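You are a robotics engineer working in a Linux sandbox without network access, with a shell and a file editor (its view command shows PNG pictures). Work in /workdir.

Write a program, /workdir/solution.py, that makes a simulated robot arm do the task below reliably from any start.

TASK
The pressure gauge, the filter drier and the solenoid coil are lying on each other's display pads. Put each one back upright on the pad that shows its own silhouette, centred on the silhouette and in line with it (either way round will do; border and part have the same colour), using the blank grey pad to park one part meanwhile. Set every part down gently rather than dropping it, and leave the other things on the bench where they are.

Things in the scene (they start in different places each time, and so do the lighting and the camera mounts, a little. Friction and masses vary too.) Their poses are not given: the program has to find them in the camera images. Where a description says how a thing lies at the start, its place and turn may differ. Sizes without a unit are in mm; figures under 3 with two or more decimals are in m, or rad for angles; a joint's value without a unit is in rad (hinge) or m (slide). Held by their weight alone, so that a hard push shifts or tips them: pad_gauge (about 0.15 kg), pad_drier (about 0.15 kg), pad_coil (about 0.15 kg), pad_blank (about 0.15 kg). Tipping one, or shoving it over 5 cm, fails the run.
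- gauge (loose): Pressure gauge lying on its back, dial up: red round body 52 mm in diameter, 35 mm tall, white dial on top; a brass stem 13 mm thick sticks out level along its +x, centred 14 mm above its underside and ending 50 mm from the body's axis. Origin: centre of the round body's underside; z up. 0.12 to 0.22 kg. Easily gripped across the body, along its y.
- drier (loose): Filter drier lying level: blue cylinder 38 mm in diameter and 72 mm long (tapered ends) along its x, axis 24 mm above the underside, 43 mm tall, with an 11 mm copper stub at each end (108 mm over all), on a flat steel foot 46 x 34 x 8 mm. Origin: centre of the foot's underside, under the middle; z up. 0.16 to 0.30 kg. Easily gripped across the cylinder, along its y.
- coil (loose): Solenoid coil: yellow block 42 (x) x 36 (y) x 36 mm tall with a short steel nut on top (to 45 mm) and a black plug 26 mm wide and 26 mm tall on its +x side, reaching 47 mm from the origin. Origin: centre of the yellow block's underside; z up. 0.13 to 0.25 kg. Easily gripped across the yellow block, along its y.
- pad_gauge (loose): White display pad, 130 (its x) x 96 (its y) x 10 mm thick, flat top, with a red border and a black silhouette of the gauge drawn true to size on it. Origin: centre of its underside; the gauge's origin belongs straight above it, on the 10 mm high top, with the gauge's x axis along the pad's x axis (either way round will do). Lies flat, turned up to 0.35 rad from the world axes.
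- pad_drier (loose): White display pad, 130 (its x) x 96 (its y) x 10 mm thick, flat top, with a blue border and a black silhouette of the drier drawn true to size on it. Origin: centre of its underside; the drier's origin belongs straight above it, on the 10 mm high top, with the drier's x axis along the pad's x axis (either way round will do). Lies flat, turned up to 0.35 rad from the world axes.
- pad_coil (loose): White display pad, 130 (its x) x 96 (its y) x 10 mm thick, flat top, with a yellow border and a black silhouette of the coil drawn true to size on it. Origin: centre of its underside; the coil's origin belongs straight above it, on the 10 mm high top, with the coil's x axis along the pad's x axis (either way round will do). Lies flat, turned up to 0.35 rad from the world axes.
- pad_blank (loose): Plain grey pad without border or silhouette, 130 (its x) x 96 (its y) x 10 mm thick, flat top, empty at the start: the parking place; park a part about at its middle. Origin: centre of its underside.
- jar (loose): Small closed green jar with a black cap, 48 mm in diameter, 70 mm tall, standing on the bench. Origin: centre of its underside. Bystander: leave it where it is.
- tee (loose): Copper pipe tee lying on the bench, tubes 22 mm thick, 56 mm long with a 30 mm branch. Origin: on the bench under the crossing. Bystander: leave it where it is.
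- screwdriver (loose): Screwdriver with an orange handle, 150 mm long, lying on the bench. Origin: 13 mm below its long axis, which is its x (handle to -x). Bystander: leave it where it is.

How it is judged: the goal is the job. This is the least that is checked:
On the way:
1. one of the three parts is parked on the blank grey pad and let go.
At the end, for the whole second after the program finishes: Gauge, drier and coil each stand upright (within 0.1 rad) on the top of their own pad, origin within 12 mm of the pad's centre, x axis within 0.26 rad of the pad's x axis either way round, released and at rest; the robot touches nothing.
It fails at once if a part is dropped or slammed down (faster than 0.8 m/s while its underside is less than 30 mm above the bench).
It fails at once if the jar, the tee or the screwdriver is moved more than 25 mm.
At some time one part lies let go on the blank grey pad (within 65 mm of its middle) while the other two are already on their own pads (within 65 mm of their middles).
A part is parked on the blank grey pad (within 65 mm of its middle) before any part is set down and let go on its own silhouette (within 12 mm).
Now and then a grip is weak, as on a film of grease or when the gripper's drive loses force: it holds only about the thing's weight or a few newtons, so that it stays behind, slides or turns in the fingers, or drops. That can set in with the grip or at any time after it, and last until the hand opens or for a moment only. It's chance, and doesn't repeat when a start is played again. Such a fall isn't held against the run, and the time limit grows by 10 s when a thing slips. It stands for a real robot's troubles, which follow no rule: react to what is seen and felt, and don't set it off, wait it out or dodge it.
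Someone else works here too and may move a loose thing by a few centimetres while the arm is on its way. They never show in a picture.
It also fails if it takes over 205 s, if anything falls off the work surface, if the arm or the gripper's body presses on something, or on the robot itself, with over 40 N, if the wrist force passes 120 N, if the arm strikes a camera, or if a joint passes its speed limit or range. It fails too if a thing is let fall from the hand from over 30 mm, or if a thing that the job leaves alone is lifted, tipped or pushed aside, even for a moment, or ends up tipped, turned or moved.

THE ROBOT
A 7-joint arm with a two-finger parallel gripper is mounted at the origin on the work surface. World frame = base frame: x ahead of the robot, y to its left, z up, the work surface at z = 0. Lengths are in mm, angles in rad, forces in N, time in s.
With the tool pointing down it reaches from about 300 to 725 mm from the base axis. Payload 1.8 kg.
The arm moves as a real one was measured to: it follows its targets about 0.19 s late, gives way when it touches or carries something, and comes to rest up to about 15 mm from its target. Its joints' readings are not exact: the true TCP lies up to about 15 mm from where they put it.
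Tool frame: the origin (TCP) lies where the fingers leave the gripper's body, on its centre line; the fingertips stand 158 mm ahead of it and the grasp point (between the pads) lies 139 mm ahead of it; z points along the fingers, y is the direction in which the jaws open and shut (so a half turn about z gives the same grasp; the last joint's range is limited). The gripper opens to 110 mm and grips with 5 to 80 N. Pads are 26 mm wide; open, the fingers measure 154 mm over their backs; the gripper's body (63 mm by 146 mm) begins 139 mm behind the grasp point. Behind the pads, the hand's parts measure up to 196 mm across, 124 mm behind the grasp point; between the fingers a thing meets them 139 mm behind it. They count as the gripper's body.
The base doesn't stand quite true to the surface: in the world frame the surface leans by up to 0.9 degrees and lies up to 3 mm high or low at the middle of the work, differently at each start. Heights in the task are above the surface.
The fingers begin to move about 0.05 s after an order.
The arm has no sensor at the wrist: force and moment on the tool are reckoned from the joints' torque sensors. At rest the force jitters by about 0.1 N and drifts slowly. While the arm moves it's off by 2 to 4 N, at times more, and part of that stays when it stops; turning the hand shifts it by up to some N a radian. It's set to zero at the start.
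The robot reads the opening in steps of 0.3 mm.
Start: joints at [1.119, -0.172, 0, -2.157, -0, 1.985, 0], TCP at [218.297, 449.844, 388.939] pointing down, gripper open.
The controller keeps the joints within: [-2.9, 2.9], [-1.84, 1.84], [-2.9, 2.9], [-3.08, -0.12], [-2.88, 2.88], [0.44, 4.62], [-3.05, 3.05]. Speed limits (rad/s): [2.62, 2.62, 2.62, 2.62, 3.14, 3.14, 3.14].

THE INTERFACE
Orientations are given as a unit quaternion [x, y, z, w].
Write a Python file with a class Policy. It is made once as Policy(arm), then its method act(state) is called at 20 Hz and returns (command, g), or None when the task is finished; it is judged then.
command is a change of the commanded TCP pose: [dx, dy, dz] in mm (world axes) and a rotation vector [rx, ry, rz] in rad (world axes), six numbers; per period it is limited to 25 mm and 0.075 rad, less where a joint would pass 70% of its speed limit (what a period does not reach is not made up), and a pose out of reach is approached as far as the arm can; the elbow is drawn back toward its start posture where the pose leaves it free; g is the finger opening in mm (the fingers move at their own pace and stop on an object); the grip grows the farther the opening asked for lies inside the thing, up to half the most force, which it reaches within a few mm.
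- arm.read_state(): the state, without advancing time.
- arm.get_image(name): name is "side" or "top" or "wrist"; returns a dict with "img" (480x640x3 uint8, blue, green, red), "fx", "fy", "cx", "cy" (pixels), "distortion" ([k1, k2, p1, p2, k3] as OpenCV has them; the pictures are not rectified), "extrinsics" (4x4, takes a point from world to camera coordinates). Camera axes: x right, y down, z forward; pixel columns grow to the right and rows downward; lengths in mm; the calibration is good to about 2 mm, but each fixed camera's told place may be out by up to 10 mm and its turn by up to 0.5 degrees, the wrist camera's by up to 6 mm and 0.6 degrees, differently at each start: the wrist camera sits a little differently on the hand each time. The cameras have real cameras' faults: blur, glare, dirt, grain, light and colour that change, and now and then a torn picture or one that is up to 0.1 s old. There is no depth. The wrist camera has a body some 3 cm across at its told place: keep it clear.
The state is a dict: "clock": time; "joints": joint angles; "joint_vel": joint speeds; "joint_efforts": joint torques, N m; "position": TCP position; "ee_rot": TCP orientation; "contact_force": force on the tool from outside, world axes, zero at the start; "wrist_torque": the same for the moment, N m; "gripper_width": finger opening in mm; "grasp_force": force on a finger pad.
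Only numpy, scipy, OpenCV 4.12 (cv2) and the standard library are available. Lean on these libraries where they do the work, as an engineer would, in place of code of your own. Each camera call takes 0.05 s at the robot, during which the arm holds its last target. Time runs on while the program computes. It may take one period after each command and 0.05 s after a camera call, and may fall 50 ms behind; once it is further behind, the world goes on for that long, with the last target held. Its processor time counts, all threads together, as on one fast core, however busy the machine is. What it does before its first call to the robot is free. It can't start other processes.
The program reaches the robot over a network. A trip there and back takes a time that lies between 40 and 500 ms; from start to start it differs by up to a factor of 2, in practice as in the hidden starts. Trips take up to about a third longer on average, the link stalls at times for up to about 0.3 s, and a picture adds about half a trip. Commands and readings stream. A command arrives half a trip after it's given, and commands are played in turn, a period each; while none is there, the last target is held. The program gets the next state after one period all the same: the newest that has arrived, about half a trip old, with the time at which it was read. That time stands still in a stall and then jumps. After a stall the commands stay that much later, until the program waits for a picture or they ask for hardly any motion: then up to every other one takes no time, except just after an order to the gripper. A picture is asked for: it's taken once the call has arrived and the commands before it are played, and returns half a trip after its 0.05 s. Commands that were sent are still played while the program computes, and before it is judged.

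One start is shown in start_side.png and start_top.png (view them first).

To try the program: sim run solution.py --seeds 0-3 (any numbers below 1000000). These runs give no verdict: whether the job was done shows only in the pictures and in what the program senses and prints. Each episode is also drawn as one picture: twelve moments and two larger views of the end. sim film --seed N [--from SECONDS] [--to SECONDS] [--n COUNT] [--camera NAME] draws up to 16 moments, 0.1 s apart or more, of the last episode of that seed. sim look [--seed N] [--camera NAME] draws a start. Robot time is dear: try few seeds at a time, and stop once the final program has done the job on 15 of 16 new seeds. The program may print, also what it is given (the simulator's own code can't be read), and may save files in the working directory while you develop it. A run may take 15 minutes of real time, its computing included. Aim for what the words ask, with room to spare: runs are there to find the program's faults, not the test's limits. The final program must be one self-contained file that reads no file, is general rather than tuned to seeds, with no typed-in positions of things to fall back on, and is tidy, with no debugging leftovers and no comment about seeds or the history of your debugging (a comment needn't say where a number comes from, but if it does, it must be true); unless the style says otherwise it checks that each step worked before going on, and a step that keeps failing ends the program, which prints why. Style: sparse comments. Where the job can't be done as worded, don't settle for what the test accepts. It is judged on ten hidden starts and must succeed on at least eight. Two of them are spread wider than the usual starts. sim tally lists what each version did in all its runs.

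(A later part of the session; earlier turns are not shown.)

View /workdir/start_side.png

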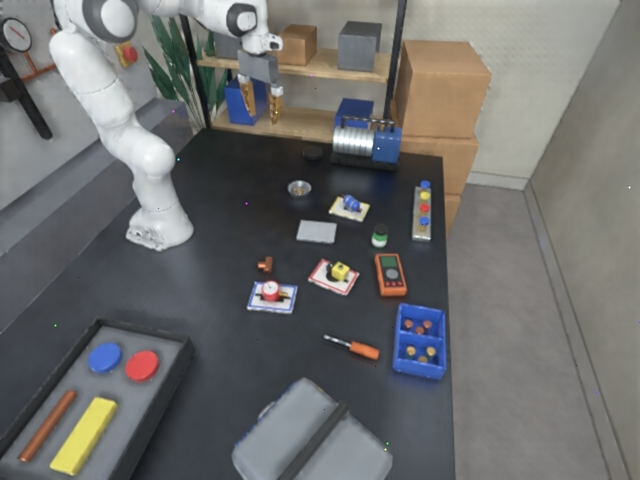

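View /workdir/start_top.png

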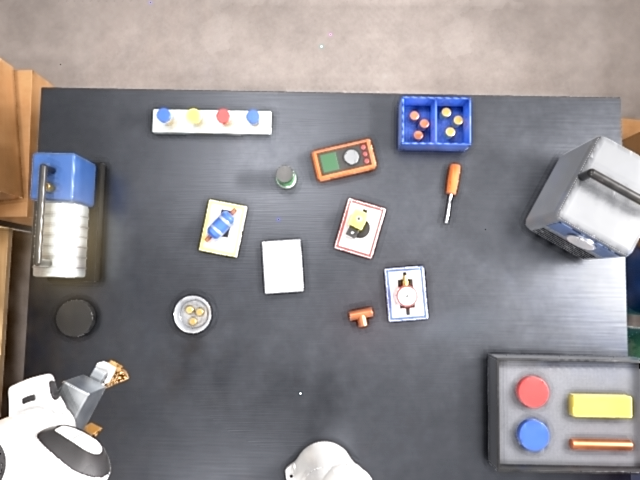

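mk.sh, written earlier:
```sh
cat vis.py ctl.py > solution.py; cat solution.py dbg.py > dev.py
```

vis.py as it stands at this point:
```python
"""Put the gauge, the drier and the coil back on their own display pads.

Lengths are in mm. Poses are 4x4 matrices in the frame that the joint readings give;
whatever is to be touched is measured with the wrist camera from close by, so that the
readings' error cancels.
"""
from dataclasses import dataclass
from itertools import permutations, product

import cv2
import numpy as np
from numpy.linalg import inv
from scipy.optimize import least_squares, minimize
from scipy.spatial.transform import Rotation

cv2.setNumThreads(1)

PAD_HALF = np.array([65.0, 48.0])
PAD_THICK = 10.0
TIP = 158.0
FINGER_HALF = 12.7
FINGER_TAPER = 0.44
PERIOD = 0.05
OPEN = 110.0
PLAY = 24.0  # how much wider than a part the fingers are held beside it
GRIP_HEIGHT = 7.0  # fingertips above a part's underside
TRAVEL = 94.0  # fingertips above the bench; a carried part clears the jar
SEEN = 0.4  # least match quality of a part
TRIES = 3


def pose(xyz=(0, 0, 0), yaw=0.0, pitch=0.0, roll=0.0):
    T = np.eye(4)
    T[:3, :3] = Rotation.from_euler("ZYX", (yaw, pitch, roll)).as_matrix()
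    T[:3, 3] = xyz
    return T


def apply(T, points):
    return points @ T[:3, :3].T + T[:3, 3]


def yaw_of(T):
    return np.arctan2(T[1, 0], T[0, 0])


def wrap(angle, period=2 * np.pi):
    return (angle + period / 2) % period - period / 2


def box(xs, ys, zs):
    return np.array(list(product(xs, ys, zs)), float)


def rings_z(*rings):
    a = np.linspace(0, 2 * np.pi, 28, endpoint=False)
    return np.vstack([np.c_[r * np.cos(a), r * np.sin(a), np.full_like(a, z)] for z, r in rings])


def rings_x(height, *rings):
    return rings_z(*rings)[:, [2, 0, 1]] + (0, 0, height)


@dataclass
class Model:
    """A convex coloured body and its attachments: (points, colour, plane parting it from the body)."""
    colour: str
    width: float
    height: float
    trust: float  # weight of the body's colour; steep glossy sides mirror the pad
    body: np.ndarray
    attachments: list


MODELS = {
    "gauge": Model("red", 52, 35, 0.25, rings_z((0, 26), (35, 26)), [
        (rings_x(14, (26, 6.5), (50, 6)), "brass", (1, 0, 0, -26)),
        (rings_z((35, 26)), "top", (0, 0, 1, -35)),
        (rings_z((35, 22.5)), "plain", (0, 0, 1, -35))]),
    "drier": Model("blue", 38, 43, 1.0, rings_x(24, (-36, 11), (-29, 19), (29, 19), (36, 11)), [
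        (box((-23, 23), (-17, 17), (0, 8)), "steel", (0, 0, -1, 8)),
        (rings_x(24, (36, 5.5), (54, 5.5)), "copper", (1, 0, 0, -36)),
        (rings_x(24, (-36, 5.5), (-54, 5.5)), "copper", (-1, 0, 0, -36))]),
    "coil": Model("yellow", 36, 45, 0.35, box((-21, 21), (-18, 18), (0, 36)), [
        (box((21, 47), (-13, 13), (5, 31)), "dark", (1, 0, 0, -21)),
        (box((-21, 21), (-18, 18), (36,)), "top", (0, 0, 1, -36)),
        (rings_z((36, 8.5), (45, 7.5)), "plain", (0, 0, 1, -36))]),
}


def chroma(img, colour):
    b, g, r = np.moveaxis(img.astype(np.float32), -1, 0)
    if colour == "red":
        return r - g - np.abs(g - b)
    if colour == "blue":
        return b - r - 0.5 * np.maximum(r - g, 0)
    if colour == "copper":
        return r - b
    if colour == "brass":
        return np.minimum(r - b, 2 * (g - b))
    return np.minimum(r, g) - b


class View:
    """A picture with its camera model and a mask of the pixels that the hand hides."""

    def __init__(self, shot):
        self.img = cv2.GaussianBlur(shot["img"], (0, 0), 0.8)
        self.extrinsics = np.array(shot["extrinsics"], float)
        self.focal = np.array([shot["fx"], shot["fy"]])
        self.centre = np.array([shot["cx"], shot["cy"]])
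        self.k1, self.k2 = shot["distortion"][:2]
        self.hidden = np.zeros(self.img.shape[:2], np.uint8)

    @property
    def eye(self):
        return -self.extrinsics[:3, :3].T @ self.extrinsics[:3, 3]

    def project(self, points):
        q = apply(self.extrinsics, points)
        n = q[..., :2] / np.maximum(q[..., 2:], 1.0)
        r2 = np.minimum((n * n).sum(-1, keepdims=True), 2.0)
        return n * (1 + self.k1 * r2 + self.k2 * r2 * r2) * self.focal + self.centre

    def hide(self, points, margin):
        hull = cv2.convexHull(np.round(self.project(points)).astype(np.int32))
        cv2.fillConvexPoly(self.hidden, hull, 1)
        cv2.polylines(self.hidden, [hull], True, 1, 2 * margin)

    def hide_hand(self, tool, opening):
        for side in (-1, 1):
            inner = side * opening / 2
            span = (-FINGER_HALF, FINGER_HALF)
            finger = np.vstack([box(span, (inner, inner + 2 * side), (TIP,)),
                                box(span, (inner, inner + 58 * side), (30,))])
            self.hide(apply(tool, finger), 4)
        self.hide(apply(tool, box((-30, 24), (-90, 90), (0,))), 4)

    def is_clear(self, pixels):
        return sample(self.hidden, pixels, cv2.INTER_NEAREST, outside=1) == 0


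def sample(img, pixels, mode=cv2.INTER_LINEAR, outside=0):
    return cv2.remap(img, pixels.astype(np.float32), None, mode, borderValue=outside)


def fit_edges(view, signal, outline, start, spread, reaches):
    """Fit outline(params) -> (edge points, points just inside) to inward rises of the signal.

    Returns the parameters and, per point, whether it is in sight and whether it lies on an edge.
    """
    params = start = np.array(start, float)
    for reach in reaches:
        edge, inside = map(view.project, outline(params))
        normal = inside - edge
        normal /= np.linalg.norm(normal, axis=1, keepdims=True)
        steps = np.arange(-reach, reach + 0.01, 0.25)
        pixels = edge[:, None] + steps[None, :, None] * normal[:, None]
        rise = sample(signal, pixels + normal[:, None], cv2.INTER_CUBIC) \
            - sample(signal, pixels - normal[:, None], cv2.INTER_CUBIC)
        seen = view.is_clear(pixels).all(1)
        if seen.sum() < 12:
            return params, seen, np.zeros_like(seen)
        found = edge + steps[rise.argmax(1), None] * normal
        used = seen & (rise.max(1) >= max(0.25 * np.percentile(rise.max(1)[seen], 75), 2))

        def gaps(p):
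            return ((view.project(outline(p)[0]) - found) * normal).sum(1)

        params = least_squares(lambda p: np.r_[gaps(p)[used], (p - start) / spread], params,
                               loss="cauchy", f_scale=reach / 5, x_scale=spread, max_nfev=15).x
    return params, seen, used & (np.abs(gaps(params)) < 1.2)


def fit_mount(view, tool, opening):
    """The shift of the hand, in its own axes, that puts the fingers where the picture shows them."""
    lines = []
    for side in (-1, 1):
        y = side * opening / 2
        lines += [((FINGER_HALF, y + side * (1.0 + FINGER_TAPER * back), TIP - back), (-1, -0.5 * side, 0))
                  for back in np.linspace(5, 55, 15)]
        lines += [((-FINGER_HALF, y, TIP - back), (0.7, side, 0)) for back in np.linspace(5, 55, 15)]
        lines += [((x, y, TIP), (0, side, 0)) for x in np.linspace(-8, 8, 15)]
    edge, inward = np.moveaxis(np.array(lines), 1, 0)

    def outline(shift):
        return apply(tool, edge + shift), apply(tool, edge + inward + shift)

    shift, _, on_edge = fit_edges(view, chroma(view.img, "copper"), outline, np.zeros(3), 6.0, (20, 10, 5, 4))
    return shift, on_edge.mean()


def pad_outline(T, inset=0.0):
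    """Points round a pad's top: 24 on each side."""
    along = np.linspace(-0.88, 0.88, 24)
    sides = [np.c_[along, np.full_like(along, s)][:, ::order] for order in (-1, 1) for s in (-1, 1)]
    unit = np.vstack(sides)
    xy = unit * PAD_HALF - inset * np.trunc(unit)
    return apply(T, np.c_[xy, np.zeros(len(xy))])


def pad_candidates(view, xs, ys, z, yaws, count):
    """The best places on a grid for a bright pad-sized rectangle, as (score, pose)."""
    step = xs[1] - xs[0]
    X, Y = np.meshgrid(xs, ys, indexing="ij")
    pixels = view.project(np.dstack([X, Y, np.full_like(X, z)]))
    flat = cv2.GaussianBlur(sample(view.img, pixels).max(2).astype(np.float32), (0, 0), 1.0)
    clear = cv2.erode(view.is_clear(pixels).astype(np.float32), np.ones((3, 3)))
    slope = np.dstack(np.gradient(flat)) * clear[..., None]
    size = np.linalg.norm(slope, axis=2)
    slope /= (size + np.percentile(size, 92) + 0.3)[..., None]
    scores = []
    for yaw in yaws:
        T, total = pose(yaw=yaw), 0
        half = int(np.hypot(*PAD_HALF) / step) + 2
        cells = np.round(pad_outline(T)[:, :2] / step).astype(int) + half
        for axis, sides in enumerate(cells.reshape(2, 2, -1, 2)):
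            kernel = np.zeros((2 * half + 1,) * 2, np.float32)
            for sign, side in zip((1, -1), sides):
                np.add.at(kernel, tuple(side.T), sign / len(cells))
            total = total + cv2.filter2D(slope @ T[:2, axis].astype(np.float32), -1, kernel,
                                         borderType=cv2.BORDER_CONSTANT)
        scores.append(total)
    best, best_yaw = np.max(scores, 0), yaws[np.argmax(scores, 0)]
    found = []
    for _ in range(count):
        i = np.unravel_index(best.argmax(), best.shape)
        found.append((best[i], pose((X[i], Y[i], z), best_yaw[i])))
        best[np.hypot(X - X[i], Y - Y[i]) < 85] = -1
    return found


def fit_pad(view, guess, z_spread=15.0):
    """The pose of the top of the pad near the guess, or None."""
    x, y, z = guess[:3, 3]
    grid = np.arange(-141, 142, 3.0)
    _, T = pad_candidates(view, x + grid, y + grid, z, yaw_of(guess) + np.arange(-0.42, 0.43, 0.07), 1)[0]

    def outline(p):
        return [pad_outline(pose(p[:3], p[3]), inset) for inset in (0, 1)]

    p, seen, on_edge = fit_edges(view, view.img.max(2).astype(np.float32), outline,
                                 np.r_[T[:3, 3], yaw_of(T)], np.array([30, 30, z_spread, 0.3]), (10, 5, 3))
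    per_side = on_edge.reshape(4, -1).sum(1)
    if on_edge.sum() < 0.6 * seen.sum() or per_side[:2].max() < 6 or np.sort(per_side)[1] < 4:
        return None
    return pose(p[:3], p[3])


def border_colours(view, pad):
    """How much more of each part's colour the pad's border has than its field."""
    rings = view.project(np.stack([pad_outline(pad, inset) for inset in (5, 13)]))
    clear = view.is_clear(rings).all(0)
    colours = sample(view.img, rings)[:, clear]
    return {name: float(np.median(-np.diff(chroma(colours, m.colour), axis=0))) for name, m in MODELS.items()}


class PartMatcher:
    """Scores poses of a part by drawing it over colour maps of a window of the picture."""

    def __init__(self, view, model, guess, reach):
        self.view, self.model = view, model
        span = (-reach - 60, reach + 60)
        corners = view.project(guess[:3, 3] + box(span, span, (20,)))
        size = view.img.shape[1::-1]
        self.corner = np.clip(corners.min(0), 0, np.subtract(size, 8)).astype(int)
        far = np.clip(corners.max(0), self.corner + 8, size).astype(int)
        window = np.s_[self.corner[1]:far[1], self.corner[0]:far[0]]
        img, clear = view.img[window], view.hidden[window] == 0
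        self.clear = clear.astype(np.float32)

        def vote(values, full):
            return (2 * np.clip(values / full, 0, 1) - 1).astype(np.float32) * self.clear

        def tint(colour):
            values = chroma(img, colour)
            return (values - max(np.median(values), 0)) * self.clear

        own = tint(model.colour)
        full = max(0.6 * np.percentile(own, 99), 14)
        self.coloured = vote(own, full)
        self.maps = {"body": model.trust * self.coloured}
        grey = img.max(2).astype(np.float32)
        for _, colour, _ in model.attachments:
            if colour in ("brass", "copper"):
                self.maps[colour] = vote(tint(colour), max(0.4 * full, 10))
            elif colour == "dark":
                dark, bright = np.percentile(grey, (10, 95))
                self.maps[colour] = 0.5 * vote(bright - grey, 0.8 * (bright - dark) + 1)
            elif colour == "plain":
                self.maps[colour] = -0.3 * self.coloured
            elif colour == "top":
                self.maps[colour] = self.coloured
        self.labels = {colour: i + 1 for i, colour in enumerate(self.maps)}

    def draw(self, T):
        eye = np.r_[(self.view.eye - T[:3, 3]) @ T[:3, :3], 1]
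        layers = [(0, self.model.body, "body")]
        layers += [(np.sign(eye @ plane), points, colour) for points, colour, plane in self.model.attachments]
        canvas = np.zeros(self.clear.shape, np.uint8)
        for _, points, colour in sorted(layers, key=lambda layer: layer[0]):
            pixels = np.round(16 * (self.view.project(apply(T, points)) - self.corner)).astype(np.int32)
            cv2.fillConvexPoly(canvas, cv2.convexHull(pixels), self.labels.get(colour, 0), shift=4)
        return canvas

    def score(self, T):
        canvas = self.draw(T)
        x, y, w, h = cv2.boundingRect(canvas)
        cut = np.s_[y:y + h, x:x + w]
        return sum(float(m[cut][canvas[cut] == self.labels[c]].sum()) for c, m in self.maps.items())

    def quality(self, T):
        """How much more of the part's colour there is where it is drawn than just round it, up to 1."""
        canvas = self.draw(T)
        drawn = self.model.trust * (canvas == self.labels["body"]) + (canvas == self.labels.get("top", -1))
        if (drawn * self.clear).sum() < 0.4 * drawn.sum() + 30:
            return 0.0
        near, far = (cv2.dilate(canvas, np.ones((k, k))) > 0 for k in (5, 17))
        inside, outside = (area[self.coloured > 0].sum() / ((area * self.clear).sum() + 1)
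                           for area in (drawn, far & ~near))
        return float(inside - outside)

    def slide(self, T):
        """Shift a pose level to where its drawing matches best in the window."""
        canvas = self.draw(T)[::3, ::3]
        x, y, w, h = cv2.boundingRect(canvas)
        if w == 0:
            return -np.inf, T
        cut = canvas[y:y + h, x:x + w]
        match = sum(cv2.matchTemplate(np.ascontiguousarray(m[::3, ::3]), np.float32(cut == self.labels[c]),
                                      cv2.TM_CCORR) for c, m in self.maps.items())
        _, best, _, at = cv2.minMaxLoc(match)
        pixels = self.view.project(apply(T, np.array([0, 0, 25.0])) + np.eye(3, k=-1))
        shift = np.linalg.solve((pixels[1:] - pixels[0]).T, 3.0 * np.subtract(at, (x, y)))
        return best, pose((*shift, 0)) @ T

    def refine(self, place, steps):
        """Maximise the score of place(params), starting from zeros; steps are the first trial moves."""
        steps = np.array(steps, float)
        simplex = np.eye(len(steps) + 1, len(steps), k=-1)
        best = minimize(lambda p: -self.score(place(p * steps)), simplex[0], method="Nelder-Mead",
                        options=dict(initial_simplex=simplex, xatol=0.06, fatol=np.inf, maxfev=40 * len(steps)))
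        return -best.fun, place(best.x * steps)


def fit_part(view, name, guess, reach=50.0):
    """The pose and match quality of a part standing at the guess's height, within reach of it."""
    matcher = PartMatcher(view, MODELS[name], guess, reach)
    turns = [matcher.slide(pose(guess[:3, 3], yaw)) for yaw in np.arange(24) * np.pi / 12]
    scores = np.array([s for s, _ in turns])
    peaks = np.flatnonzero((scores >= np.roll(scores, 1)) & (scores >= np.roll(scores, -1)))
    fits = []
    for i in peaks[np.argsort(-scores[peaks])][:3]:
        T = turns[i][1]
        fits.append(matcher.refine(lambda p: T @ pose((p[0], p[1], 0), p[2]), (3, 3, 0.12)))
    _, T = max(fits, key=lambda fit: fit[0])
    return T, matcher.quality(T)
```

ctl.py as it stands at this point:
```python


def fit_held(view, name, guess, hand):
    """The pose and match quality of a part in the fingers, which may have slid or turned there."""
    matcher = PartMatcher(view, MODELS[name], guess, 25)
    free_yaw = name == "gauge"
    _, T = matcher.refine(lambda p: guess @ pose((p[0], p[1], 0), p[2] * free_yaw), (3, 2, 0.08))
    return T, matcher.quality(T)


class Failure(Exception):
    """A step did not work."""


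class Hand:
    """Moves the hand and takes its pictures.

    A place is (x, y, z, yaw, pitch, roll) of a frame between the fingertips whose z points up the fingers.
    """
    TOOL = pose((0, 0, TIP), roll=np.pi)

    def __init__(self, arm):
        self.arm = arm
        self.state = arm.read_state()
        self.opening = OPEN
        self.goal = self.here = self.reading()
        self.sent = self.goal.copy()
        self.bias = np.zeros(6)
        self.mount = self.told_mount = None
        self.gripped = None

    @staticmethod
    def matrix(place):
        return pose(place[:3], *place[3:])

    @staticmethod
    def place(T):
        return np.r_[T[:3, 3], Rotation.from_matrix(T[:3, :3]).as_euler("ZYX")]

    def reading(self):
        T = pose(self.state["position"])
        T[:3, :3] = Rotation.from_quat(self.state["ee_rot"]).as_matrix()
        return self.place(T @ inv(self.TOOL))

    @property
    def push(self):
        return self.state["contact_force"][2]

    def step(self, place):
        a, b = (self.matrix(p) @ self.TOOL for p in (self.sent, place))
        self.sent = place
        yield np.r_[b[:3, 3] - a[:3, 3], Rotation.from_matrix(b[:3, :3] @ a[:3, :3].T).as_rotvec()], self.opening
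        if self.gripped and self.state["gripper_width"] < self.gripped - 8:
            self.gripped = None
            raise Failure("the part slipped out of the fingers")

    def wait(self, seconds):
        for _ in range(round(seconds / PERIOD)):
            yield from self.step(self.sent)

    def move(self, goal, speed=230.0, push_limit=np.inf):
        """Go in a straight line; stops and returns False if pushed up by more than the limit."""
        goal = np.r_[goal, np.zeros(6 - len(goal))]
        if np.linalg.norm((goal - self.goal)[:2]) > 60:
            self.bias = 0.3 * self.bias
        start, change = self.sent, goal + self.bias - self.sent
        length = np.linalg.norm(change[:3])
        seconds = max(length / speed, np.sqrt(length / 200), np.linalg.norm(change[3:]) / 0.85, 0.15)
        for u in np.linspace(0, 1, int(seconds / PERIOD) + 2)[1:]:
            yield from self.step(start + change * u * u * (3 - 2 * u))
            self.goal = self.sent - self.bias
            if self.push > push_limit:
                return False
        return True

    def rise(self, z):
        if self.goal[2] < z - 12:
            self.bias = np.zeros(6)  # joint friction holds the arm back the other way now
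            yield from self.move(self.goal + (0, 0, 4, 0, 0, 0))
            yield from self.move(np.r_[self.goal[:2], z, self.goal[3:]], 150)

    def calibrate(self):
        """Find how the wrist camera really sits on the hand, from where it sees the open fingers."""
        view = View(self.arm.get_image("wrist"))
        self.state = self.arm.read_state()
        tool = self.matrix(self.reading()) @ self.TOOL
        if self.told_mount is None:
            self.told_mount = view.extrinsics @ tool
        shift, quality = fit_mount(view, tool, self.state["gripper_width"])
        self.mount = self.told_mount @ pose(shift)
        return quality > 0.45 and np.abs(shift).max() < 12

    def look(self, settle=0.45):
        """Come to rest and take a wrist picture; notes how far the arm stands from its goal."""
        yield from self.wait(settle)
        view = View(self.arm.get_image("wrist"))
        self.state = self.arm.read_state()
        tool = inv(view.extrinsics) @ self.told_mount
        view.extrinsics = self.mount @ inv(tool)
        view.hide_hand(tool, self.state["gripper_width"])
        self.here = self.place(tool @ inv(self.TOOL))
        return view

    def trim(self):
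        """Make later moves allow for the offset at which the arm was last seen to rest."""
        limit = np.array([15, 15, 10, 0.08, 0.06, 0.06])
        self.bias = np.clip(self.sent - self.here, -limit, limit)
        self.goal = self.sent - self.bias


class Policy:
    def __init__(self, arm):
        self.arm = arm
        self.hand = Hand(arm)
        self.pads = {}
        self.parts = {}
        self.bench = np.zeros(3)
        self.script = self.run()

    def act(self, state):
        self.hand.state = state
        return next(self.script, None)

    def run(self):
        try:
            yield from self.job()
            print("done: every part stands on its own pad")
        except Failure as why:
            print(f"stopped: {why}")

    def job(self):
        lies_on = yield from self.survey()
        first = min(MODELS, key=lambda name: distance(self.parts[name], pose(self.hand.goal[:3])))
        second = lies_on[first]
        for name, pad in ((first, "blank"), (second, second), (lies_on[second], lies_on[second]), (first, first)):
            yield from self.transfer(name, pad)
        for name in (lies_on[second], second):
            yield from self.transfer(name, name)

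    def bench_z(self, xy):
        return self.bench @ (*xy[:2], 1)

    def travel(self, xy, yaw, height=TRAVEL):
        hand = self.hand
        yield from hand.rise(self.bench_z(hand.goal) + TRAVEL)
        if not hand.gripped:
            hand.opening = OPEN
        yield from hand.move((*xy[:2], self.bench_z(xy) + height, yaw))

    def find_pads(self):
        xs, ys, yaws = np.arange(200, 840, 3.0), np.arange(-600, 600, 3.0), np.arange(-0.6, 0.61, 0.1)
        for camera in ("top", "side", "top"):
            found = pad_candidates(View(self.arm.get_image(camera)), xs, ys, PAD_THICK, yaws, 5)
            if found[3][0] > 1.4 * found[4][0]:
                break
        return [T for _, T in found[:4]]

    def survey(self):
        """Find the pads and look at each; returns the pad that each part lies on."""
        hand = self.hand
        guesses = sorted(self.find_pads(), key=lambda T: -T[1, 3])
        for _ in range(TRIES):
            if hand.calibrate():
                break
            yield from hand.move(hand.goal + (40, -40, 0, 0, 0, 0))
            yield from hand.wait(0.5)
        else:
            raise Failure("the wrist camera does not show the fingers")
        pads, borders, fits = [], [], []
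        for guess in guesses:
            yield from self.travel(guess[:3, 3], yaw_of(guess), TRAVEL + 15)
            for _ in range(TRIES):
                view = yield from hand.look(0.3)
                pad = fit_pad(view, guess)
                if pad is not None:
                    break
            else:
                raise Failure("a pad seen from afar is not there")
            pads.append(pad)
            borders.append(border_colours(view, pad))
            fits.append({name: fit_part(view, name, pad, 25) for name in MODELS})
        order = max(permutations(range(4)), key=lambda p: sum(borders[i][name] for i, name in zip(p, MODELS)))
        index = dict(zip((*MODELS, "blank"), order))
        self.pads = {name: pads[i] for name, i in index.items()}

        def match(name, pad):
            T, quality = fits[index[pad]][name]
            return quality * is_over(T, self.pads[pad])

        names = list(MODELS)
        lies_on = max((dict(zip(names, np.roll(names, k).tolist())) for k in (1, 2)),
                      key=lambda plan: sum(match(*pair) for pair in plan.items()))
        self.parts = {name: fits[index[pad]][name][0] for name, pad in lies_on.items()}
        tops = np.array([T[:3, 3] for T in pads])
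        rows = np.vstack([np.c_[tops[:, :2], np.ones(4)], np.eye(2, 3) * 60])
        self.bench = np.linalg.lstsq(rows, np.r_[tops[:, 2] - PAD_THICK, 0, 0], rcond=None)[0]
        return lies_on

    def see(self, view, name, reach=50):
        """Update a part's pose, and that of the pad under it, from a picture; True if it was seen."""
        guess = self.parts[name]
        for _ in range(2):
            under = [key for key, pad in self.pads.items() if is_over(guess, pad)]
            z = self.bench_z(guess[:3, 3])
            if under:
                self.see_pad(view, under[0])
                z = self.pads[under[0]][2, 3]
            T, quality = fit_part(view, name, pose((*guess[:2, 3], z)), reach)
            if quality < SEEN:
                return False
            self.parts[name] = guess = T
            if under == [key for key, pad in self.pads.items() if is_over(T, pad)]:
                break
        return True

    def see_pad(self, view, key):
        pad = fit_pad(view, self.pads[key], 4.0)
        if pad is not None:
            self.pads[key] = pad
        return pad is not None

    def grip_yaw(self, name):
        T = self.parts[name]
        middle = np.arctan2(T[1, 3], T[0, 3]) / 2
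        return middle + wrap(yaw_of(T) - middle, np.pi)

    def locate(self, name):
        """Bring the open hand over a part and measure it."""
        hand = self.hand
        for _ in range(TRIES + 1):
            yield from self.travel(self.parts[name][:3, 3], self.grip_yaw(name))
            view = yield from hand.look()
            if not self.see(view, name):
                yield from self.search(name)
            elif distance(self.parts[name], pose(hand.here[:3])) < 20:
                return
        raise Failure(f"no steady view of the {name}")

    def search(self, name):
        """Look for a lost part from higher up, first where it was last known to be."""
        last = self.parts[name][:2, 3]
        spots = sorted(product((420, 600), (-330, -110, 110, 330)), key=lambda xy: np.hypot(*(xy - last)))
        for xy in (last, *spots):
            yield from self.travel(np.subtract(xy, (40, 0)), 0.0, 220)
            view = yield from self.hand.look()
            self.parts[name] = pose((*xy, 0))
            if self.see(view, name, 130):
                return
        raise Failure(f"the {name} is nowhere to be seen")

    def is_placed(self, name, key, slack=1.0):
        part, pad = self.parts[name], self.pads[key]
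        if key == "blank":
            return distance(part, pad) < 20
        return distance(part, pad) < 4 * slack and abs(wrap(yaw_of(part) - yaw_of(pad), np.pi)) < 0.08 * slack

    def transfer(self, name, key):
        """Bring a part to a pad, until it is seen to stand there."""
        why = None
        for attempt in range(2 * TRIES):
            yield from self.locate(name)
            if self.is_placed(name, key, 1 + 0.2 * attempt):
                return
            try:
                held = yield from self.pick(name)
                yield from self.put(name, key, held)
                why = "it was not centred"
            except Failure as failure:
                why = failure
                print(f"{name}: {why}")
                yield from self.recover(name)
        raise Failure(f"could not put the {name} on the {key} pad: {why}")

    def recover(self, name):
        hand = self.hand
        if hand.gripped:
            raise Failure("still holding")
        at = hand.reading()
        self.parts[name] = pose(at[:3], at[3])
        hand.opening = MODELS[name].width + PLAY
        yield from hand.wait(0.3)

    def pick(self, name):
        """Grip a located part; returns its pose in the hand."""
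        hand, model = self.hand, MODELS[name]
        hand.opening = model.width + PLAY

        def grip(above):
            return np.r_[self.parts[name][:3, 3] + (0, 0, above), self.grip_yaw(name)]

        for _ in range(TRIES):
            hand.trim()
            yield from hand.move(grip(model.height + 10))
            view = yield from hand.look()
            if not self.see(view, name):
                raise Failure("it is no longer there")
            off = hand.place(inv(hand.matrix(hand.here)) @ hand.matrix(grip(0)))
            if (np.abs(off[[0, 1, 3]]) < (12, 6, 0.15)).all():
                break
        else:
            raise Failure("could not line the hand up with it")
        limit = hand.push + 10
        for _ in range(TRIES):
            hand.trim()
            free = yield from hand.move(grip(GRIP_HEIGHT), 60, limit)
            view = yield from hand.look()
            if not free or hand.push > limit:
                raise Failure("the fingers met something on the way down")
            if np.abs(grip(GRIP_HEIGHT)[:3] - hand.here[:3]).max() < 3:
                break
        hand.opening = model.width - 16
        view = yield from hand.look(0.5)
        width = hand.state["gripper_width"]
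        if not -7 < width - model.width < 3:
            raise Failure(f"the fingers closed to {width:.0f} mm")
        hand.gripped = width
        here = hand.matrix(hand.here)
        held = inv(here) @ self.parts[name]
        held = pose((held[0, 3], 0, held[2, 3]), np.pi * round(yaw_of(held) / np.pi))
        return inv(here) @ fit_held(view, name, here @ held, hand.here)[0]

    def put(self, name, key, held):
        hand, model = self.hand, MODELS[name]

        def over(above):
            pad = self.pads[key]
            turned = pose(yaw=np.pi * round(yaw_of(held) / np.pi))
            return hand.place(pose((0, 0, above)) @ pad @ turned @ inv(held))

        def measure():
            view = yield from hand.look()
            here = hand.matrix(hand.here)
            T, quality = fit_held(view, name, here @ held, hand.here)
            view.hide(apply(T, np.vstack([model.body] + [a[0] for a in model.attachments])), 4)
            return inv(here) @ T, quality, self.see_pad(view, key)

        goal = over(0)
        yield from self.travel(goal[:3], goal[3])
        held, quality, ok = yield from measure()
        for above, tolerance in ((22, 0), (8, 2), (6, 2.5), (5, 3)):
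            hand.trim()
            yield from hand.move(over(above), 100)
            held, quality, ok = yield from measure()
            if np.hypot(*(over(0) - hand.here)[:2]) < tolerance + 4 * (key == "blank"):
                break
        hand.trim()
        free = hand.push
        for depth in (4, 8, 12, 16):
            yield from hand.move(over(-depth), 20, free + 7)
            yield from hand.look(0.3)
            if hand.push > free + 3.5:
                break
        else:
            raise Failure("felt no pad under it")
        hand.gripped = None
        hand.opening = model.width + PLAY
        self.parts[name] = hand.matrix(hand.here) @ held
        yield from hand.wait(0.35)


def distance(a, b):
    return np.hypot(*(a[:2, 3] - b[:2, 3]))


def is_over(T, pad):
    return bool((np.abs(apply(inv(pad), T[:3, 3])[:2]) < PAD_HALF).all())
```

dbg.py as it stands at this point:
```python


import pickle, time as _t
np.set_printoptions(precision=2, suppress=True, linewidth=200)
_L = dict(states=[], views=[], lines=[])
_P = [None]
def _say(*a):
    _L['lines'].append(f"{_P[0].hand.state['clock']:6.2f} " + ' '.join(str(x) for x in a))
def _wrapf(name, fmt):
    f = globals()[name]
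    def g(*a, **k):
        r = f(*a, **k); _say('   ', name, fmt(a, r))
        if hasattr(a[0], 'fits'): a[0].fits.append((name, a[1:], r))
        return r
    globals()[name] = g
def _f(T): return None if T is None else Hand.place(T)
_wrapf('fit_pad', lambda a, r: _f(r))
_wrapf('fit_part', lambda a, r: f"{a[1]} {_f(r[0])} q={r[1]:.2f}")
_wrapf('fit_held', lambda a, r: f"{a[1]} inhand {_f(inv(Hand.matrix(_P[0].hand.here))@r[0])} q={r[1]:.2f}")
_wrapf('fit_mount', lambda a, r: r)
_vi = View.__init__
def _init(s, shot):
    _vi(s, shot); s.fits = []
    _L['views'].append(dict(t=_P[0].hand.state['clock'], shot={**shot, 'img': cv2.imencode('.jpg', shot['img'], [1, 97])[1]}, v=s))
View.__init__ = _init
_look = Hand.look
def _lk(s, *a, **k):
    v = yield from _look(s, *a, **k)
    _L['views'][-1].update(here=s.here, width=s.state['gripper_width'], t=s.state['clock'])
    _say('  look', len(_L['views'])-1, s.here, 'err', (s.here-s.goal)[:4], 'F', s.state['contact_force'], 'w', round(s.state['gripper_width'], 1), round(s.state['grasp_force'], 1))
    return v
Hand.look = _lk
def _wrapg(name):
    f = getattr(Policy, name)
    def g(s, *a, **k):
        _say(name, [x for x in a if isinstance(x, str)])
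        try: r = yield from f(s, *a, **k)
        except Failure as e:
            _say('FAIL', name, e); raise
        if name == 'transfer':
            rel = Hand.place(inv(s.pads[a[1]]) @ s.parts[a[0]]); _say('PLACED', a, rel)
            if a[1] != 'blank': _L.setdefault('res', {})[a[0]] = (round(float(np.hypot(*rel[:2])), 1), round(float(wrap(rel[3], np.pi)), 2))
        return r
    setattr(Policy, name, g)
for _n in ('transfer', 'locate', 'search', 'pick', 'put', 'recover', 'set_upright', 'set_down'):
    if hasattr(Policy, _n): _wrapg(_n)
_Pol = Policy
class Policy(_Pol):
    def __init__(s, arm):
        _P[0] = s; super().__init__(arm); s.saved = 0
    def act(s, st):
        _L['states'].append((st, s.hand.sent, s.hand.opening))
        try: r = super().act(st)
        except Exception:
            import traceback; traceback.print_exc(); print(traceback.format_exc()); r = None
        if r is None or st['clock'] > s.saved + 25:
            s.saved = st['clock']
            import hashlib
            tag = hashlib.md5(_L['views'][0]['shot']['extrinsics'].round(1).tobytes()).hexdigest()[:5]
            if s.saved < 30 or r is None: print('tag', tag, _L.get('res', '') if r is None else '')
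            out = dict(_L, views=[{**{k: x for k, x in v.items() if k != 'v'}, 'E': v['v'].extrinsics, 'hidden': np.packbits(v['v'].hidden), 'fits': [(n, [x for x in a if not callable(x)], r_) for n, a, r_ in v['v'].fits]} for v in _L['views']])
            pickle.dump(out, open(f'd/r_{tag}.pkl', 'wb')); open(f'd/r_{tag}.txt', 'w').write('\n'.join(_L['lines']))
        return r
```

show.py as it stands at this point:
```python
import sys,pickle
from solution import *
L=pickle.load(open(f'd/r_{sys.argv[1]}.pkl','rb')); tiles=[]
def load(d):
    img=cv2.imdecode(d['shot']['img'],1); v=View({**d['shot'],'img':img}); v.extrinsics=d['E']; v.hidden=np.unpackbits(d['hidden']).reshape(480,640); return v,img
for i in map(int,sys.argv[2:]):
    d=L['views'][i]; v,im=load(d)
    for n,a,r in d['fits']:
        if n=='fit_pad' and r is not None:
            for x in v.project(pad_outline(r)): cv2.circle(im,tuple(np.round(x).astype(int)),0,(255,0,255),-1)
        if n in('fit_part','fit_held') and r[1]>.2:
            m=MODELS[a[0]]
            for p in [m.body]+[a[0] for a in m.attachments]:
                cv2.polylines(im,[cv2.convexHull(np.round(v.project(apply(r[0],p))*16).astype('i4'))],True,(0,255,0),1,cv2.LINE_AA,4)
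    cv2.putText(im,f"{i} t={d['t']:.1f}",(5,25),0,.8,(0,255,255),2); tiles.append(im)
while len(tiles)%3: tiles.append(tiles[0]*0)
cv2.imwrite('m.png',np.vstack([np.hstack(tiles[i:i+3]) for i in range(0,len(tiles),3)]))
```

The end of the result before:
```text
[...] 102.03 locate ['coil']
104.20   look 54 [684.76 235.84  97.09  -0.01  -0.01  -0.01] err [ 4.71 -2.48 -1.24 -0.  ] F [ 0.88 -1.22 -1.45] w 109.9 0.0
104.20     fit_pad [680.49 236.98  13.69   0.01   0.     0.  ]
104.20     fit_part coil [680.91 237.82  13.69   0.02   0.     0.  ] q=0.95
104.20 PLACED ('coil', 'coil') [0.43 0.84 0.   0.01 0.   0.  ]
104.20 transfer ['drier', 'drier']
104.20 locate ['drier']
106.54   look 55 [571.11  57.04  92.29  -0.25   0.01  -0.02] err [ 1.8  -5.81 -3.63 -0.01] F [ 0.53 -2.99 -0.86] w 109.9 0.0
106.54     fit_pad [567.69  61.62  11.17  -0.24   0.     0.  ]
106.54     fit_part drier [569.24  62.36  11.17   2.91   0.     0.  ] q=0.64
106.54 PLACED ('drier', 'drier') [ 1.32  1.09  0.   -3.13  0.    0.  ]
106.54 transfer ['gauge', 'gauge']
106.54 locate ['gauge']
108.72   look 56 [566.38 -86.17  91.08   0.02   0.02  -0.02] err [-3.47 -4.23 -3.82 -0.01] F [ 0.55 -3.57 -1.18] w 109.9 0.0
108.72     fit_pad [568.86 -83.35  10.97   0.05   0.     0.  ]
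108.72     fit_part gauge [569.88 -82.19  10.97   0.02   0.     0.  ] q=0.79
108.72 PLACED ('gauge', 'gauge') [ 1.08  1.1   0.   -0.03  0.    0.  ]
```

```bash
cd /workdir; cat > st.py <<'E'
import glob,re,numpy as np,collections
np.set_printoptions(precision=2,suppress=True)
S=collections.defaultdict(list)
for f in glob.glob('d/r_*.txt'):
    if '6b1fe' in f: continue
    cur=None
    for l in open(f):
        m=re.match(r'\s*[\d.]+ (locate|pick|put)',l)
        if m:
            if m[1]!='pick': seq=[]
            cur=m[1]
        m=re.search(r'err \[(.*?)\]',l)
        if m and cur:
            seq.append(np.array(m[1].split(),float)[:3])
            if len(seq) in(2,3): S['put' if cur=='put' else 'pick',len(seq)].append(np.r_[seq[-2],seq[-1]])
for k,v in S.items():
    v=np.array(v); print(k,len(v),'mean',v.mean(0),'sd',v.std(0),[np.polyfit(v[:,i],v[:,3+i],1) for i in range(3)])
E
python3 st.py; grep -h "fit_held\|fit_part" d/r_{cef9b,6baea,e116c,a29ab}.txt | awk '$1>14{print $2,$3,$NF}' | sort | awk '{k=$1" "$2; if(!(k in s)){s[k]=1;print}}'; grep -c None d/r_*.txt
```

```text
('pick', 2) 16 mean [-1.65 -1.18 -3.   -4.29  0.03  0.79] sd [1.78 3.12 1.02 2.29 2.87 1.42] [array([-0.08, -4.42]), array([-0.1 , -0.08]), array([-1.3, -3.1])]
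('pick', 3) 16 mean [-4.29  0.03  0.79  2.59 -0.24  1.23] sd [2.29 2.87 1.42 2.91 1.51 0.88] [array([-0.67, -0.3 ]), array([-0.13, -0.23]), array([-0.43,  1.57])]
('put', 2) 16 mean [-2.15 -1.49 -7.44 -5.07  0.22  0.2 ] sd [2.14 3.14 0.96 1.05 2.48 1.49] [array([-0.2 , -5.49]), array([-0.07,  0.11]), array([-1.2, -8.7])]
('put', 3) 16 mean [-5.07  0.22  0.2   1.36 -0.22  2.32] sd [1.05 2.48 1.49 3.55 1.08 0.9 ] [array([-0.14,  0.65]), array([-0.16, -0.19]), array([-0.58,  2.43])]
fit_held coil q=0.49
fit_held drier q=0.50
fit_held gauge q=0.49
fit_part coil q=0.89
fit_part drier q=0.62
fit_part gauge q=0.54
d/r_6b1fe.txt:0
d/r_6baea.txt:0
d/r_a29ab.txt:0
d/r_cef9b.txt:0
d/r_e116c.txt:0
```

```bash
cd /workdir; python3 - <<'E'
s=open('vis.py').read()
s=s.replace('''def fit_pad(view, guess, z_spread=15.0):
    """The pose of the top of the pad near the guess, or None."""''','''def fit_pad(view, guess, z_spread):
    """The pose of the top of the pad near the guess, whose height is good to z_spread; or None."""''')
s=s.replace("    trust: float","    balance: float  # where along x to grip it\n    trust: float")
s=s.replace('52, 35, 0.25','52, 35, 1, 0.25').replace('38, 43, 1.0','38, 43, 0, 1.0').replace('36, 45, 0.35','36, 45, 6, 0.35')
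s=s.replace('''    attachments: list
''','''    attachments: list

    @property
    def pieces(self):
        return [self.body] + [points for points, _, _ in self.attachments]
''')
open('vis.py','w').write(s)
s=open('ctl.py').read()
a=s.index("def fit_held"); b=s.index("class Failure")
s=s[:a]+'''def fit_held(view, name, hand, held):
    """The pose in the hand, and match quality, of a part that was held so but may have slid or turned."""
    matcher = PartMatcher(view, MODELS[name], hand @ held, 30)
    spin = 1.0 if name == "gauge" else 0.0  # flat or long sides keep the others in line with the fingers

    def shifted(x, z=0.0, pitch=0.0, yaw=0.0):
        return hand @ pose((x, 0, PIVOT + z), 0, pitch) @ pose((0, 0, -PIVOT)) @ held @ pose(yaw=spin * yaw)

    score, T = matcher.refine(lambda p: shifted(p[0], yaw=p[1]), (2, 0.08))
    if distance(T, hand @ held) > 2.5 or matcher.quality(T) < 0.45:
        fits = [matcher.refine(lambda p: shifted(p[0], p[1] - 6, p[2] + pitch, p[3]), (4, 8, 0.15, 0.1))
                for pitch in (0, -0.4, 0.4, -0.8, 0.8, -1.2, 1.2)]
        slid_score, slid = max(fits, key=lambda fit: fit[0])
        if slid_score > score + 0.04 * abs(score):
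            T = slid
    return inv(hand) @ T, matcher.quality(T)


'''+s[b:]
s=s.replace('''class Failure(Exception):
    """A step did not work."""
''','''class Failure(Exception):
    """A step did not work."""


class Slip(Failure):
    """The part has left the fingers."""
''')
s=s.replace('''        if self.gripped and self.state["gripper_width"] < self.gripped - 8:
            self.gripped = None
            raise Failure("the part slipped out of the fingers")
''','''        self.goal = self.sent - self.bias
        self.check_grip()

    def check_grip(self):
        if self.gripped and self.state["gripper_width"] < self.opening + 3:
            self.gripped = False
            raise Slip("it slipped out of the fingers")
''')
s=s.replace('''u * u * (3 - 2 * u))
            self.goal = self.sent - self.bias
''','''u * u * (3 - 2 * u))
''')
s=s.replace("self.gripped = None","self.gripped = False").replace("hand.gripped = None","hand.gripped = False").replace("hand.gripped = width","hand.gripped = True")
s=s.replace('''        tool = inv(view.extrinsics) @ self.told_mount
''','''        self.check_grip()
        tool = inv(view.extrinsics) @ self.told_mount
''')
s=s.replace('''    def trim(self):''','''    def trim(self, gain=1.0):''')
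s=s.replace('''        self.bias = np.clip(self.sent - self.here, -limit, limit)
''','''        self.bias = np.clip(self.bias + gain * (self.goal - self.here), -limit, limit)
''')
s=s.replace('''        if self.goal[2] < z - 12:
            self.bias = np.zeros(6)  # joint friction holds the arm back the other way now
            yield from self.move(self.goal + (0, 0, 4, 0, 0, 0))
            yield from self.move(np.r_[self.goal[:2], z, self.goal[3:]], 150)''','''        goal = self.goal.copy()
        if goal[2] < z - 12:
            self.bias = np.zeros(6)  # joint friction holds the arm back the other way now
            yield from self.move(goal + (0, 0, 4, 0, 0, 0))
            goal[2] = z
            yield from self.move(goal, 150)''')
s=s.replace("pad = fit_pad(view, guess)","pad = fit_pad(view, guess, 15.0)")
s=s.replace('''        pad = fit_pad(view, self.pads[key], 4.0)
''','''        in_full_view = self.hand.opening == OPEN
        pad = fit_pad(view, self.pads[key], 1.0 if in_full_view else 0.01)
''')
s=s.replace("def travel(self, xy, yaw, height=TRAVEL):","def travel(self, xy, yaw, height=TRAVEL, tilt=()):").replace("+ height, yaw))","+ height, yaw, *tilt))")
a=s.index("    def transfer"); b=s.index("def distance")
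s=s[:a]+'''    def transfer(self, name, key):
        """Bring a part to a pad, until it is seen to stand there."""
        why = "it was not centred"
        for attempt in range(2 * TRIES):
            yield from self.locate(name)
            if self.is_placed(name, key, 1 + 0.2 * attempt):
                return
            try:
                held = yield from self.pick(name)
                yield from self.put(name, key, held)
            except Failure as failure:
                if self.hand.gripped:
                    raise
                why = failure
                print(f"{name}: {why}")
                if isinstance(failure, Slip):
                    self.parts[name] = pose(self.hand.reading()[:3], self.hand.goal[3])
                self.hand.opening = MODELS[name].width + PLAY
                yield from self.hand.wait(0.3)
        raise Failure(f"could not put the {name} on the {key} pad: {why}")

    def pick(self, name):
        """Grip a located part; returns its pose in the hand."""
        hand, model = self.hand, MODELS[name]
        hand.opening = model.width + PLAY

        def grip(above):
            return np.r_[apply(self.parts[name], np.array([model.balance, 0, above])), self.grip_yaw(name)]

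        def is_at(above, tolerance):
            off = hand.place(inv(hand.matrix(hand.here)) @ hand.matrix(grip(above)))
            return (np.abs(off[:4]) < tolerance).all()

        for _ in range(TRIES + 1):
            hand.trim()
            yield from hand.move(grip(model.height + 12))
            view = yield from hand.look()
            if not self.see(view, name):
                raise Failure("it is no longer there")
            if is_at(model.height + 12, (12, 6, 10, 0.15)):
                break
        else:
            raise Failure("could not line the hand up with it")
        limit = hand.push + 7
        for gain in (0.55, 0.8, 1.0):
            hand.trim(gain)
            free = yield from hand.move(grip(GRIP_HEIGHT), 60, limit)
            yield from hand.look()
            if not free or hand.push > limit:
                raise Failure("the fingers met something on the way down")
            if is_at(GRIP_HEIGHT, (4.5, 3, 3, 0.1)):
                break
        hand.opening = model.width - SQUEEZE
        view = yield from hand.look(0.5)
        width = hand.state["gripper_width"]
        if not -8 < width - model.width < 3:
            raise Failure(f"the fingers closed to {width:.0f} mm")
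        hand.gripped = True
        here = hand.matrix(hand.here)
        held = inv(here) @ self.parts[name]
        held = pose((held[0, 3], 0, held[2, 3]), np.pi * round(yaw_of(held) / np.pi))
        return fit_held(view, name, here, held)[0]

    def put(self, name, key, held):
        """Carry the held part to a pad, set it down by feel and let go."""
        hand, model = self.hand, MODELS[name]

        def over(above):
            pad = self.pads[key]
            turned = pose(yaw=np.pi * (held[1, 1] < 0))
            place = hand.place(pad @ turned @ inv(held))
            place[4:] = np.clip(place[4], -MAX_TILT, MAX_TILT), 0
            T = hand.matrix(place) @ held
            place[:2] += pad[:2, 3] - T[:2, 3]
            place[2] += pad[2, 3] + above - min(apply(T, points)[:, 2].min() for points in model.pieces)
            return place

        def measure():
            nonlocal held
            for _ in range(TRIES):
                view = yield from hand.look()
                here = hand.matrix(hand.here)
                seen, quality = fit_held(view, name, here, held)
                if quality > SEEN:
                    held = seen
                for points in model.pieces:
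                    view.hide(apply(here @ held, points), 4)
                if self.see_pad(view, key):
                    return
                yield from hand.move(hand.goal + (-15, 0, 15, 0, 0, 0))
            raise Failure(f"the {key} pad is not to be seen")

        goal = over(0)
        yield from self.travel(goal[:3], goal[3], tilt=goal[4:])
        yield from measure()
        if np.hypot(*(over(0) - hand.here)[:2]) > 15:
            goal = over(0)
            yield from self.travel(goal[:3], goal[3], tilt=goal[4:])
            yield from measure()
        for above, gain, tolerance in ((22, 1.0, 0), (8, 0.7, 2), (6, 0.8, 2.5), (5, 1.0, 3)):
            hand.trim(gain)
            yield from hand.move(over(above), 80, hand.push + 8)
            yield from measure()
            if np.hypot(*(over(0) - hand.here)[:2]) < tolerance + 5 * (key == "blank"):
                break
        hand.trim(0.7)
        free = hand.push
        for depth in range(6, 31, 5):
            yield from hand.move(over(-depth), 20, free + 7)
            yield from hand.look(0.3)
            if hand.push > free + 3:
                break
        else:
            raise Failure(f"felt no pad under the {name}")
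        hand.gripped = False
        hand.opening = model.width + PLAY
        self.parts[name] = hand.matrix(hand.here) @ held
        yield from hand.wait(0.35)


'''+s[b:]
open('ctl.py','w').write(s)
s=open('vis.py').read()
s=s.replace("TRAVEL = 94.0","PIVOT = 15.0  # middle of the pads' contact above the fingertips\nMAX_TILT = 0.6\nTRAVEL = 98.0").replace("GRIP_HEIGHT =","SQUEEZE = 16.0\nGRIP_HEIGHT =",1)
open('vis.py','w').write(s)
s=open('dbg.py').read()
s=s.replace("{_f(inv(Hand.matrix(_P[0].hand.here))@r[0])}","{_f(r[0])}")
open('dbg.py','w').write(s)
s=open('show.py').read()
s=s.replace("            m=MODELS[a[0]]\n","            m=MODELS[a[0]]\n            if n=='fit_held': r=(a[1]@r[0],)\n")
open('show.py','w').write(s)
E
sh mk.sh; mkdir -p old; mv d/r_* old/; sim run dev.py --seeds 6-9 | grep -v drawn;  sim run dev.py --seeds 10-13 | grep -v drawn
```

```text
seed 6: ran (97.98 s, 7.37 s of it while the program computed)
  peaks (forces smoothed over 0.04 s; joint_speed as a share of its limit): {'wrist_N': 8.1, 'joint_speed': 0.51}
  printed:
    tag 1c38e 
    done: every part stands on its own pad
    tag 1c38e {'gauge': (0.8, -0.02), 'drier': (1.2, -0.0), 'coil': (1.1, 0.01)}
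seed 7: ran (106.85 s, 6.86 s of it while the program computed)
  peaks (forces smoothed over 0.04 s; joint_speed as a share of its limit): {'wrist_N': 5.42, 'joint_speed': 0.36}
  printed:
    drier: it slipped out of the fingers
    tag e98d7 
    done: every part stands on its own pad
    tag e98d7 {'coil': (1.3, 0.02), 'gauge': (1.8, -0.01), 'drier': (3.7, 0.0)}
seed 8: ran (89.79 s, 6.17 s of it while the program computed)
  peaks (forces smoothed over 0.04 s; joint_speed as a share of its limit): {'wrist_N': 6.74, 'joint_speed': 0.44}; upsets: ['pad_blank was moved 16 mm at 8.4 s']
  printed:
    tag 16a0e 
    done: every part stands on its own pad
    tag 16a0e {'drier': (1.3, 0.01), 'coil': (0.9, -0.0), 'gauge': (2.1, -0.0)}
seed 9: ran (129.54 s, 7.26 s of it while the program computed)
  peaks (forces smoothed over 0.04 s; joint_speed as a share of its limit): {'wrist_N': 6.31, 'joint_speed': 0.68}; upsets: ['pad_blank was moved 22 mm at 5.9 s']
  printed:
    tag e3854 
    done: every part stands on its own pad
    tag e3854 {'gauge': (4.8, 0.01), 'drier': (2.1, 0.04), 'coil': (4.2, 0.0)}
4 run
seed 10: ran (88.65 s, 5.03 s of it while the program computed)
  peaks (forces smoothed over 0.04 s; joint_speed as a share of its limit): {'wrist_N': 6.48, 'joint_speed': 0.42}
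  printed:
    tag 48e50 
    done: every part stands on its own pad
    tag 48e50 {'coil': (1.1, 0.02), 'gauge': (1.6, -0.02), 'drier': (1.0, 0.0)}
seed 11: ran (187.56 s, 9.28 s of it while the program computed)
  peaks (forces smoothed over 0.04 s; joint_speed as a share of its limit): {'wrist_N': 30.56, 'joint_speed': 0.56}
  printed:
    tag b20a2 
    gauge: could not line the hand up with it
    gauge: could not line the hand up with it
    stopped: could not put the gauge on the gauge pad: could not line the hand up with it
    tag b20a2 {'drier': (1.1, 0.01), 'coil': (1.5, 0.0)}
seed 12: ran (97.68 s, 5.21 s of it while the program computed)
  peaks (forces smoothed over 0.04 s; joint_speed as a share of its limit): {'wrist_N': 5.81, 'joint_speed': 0.44}
  printed:
    tag 37ecd 
    done: every part stands on its own pad
    tag 37ecd {'drier': (0.0, 0.02), 'coil': (0.5, -0.01), 'gauge': (1.5, -0.01)}
seed 13: ran (110.37 s, 5.97 s of it while the program computed)
  peaks (forces smoothed over 0.04 s; joint_speed as a share of its limit): {'wrist_N': 13.43, 'joint_speed': 0.56}; upsets: ['pad_blank was moved 32 mm at 2.2 s']
  printed:
    tag 1219f 
    done: every part stands on its own pad
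    tag 1219f {'gauge': (3.2, -0.03), 'drier': (2.3, -0.01), 'coil': (2.7, 0.03)}
4 run
```

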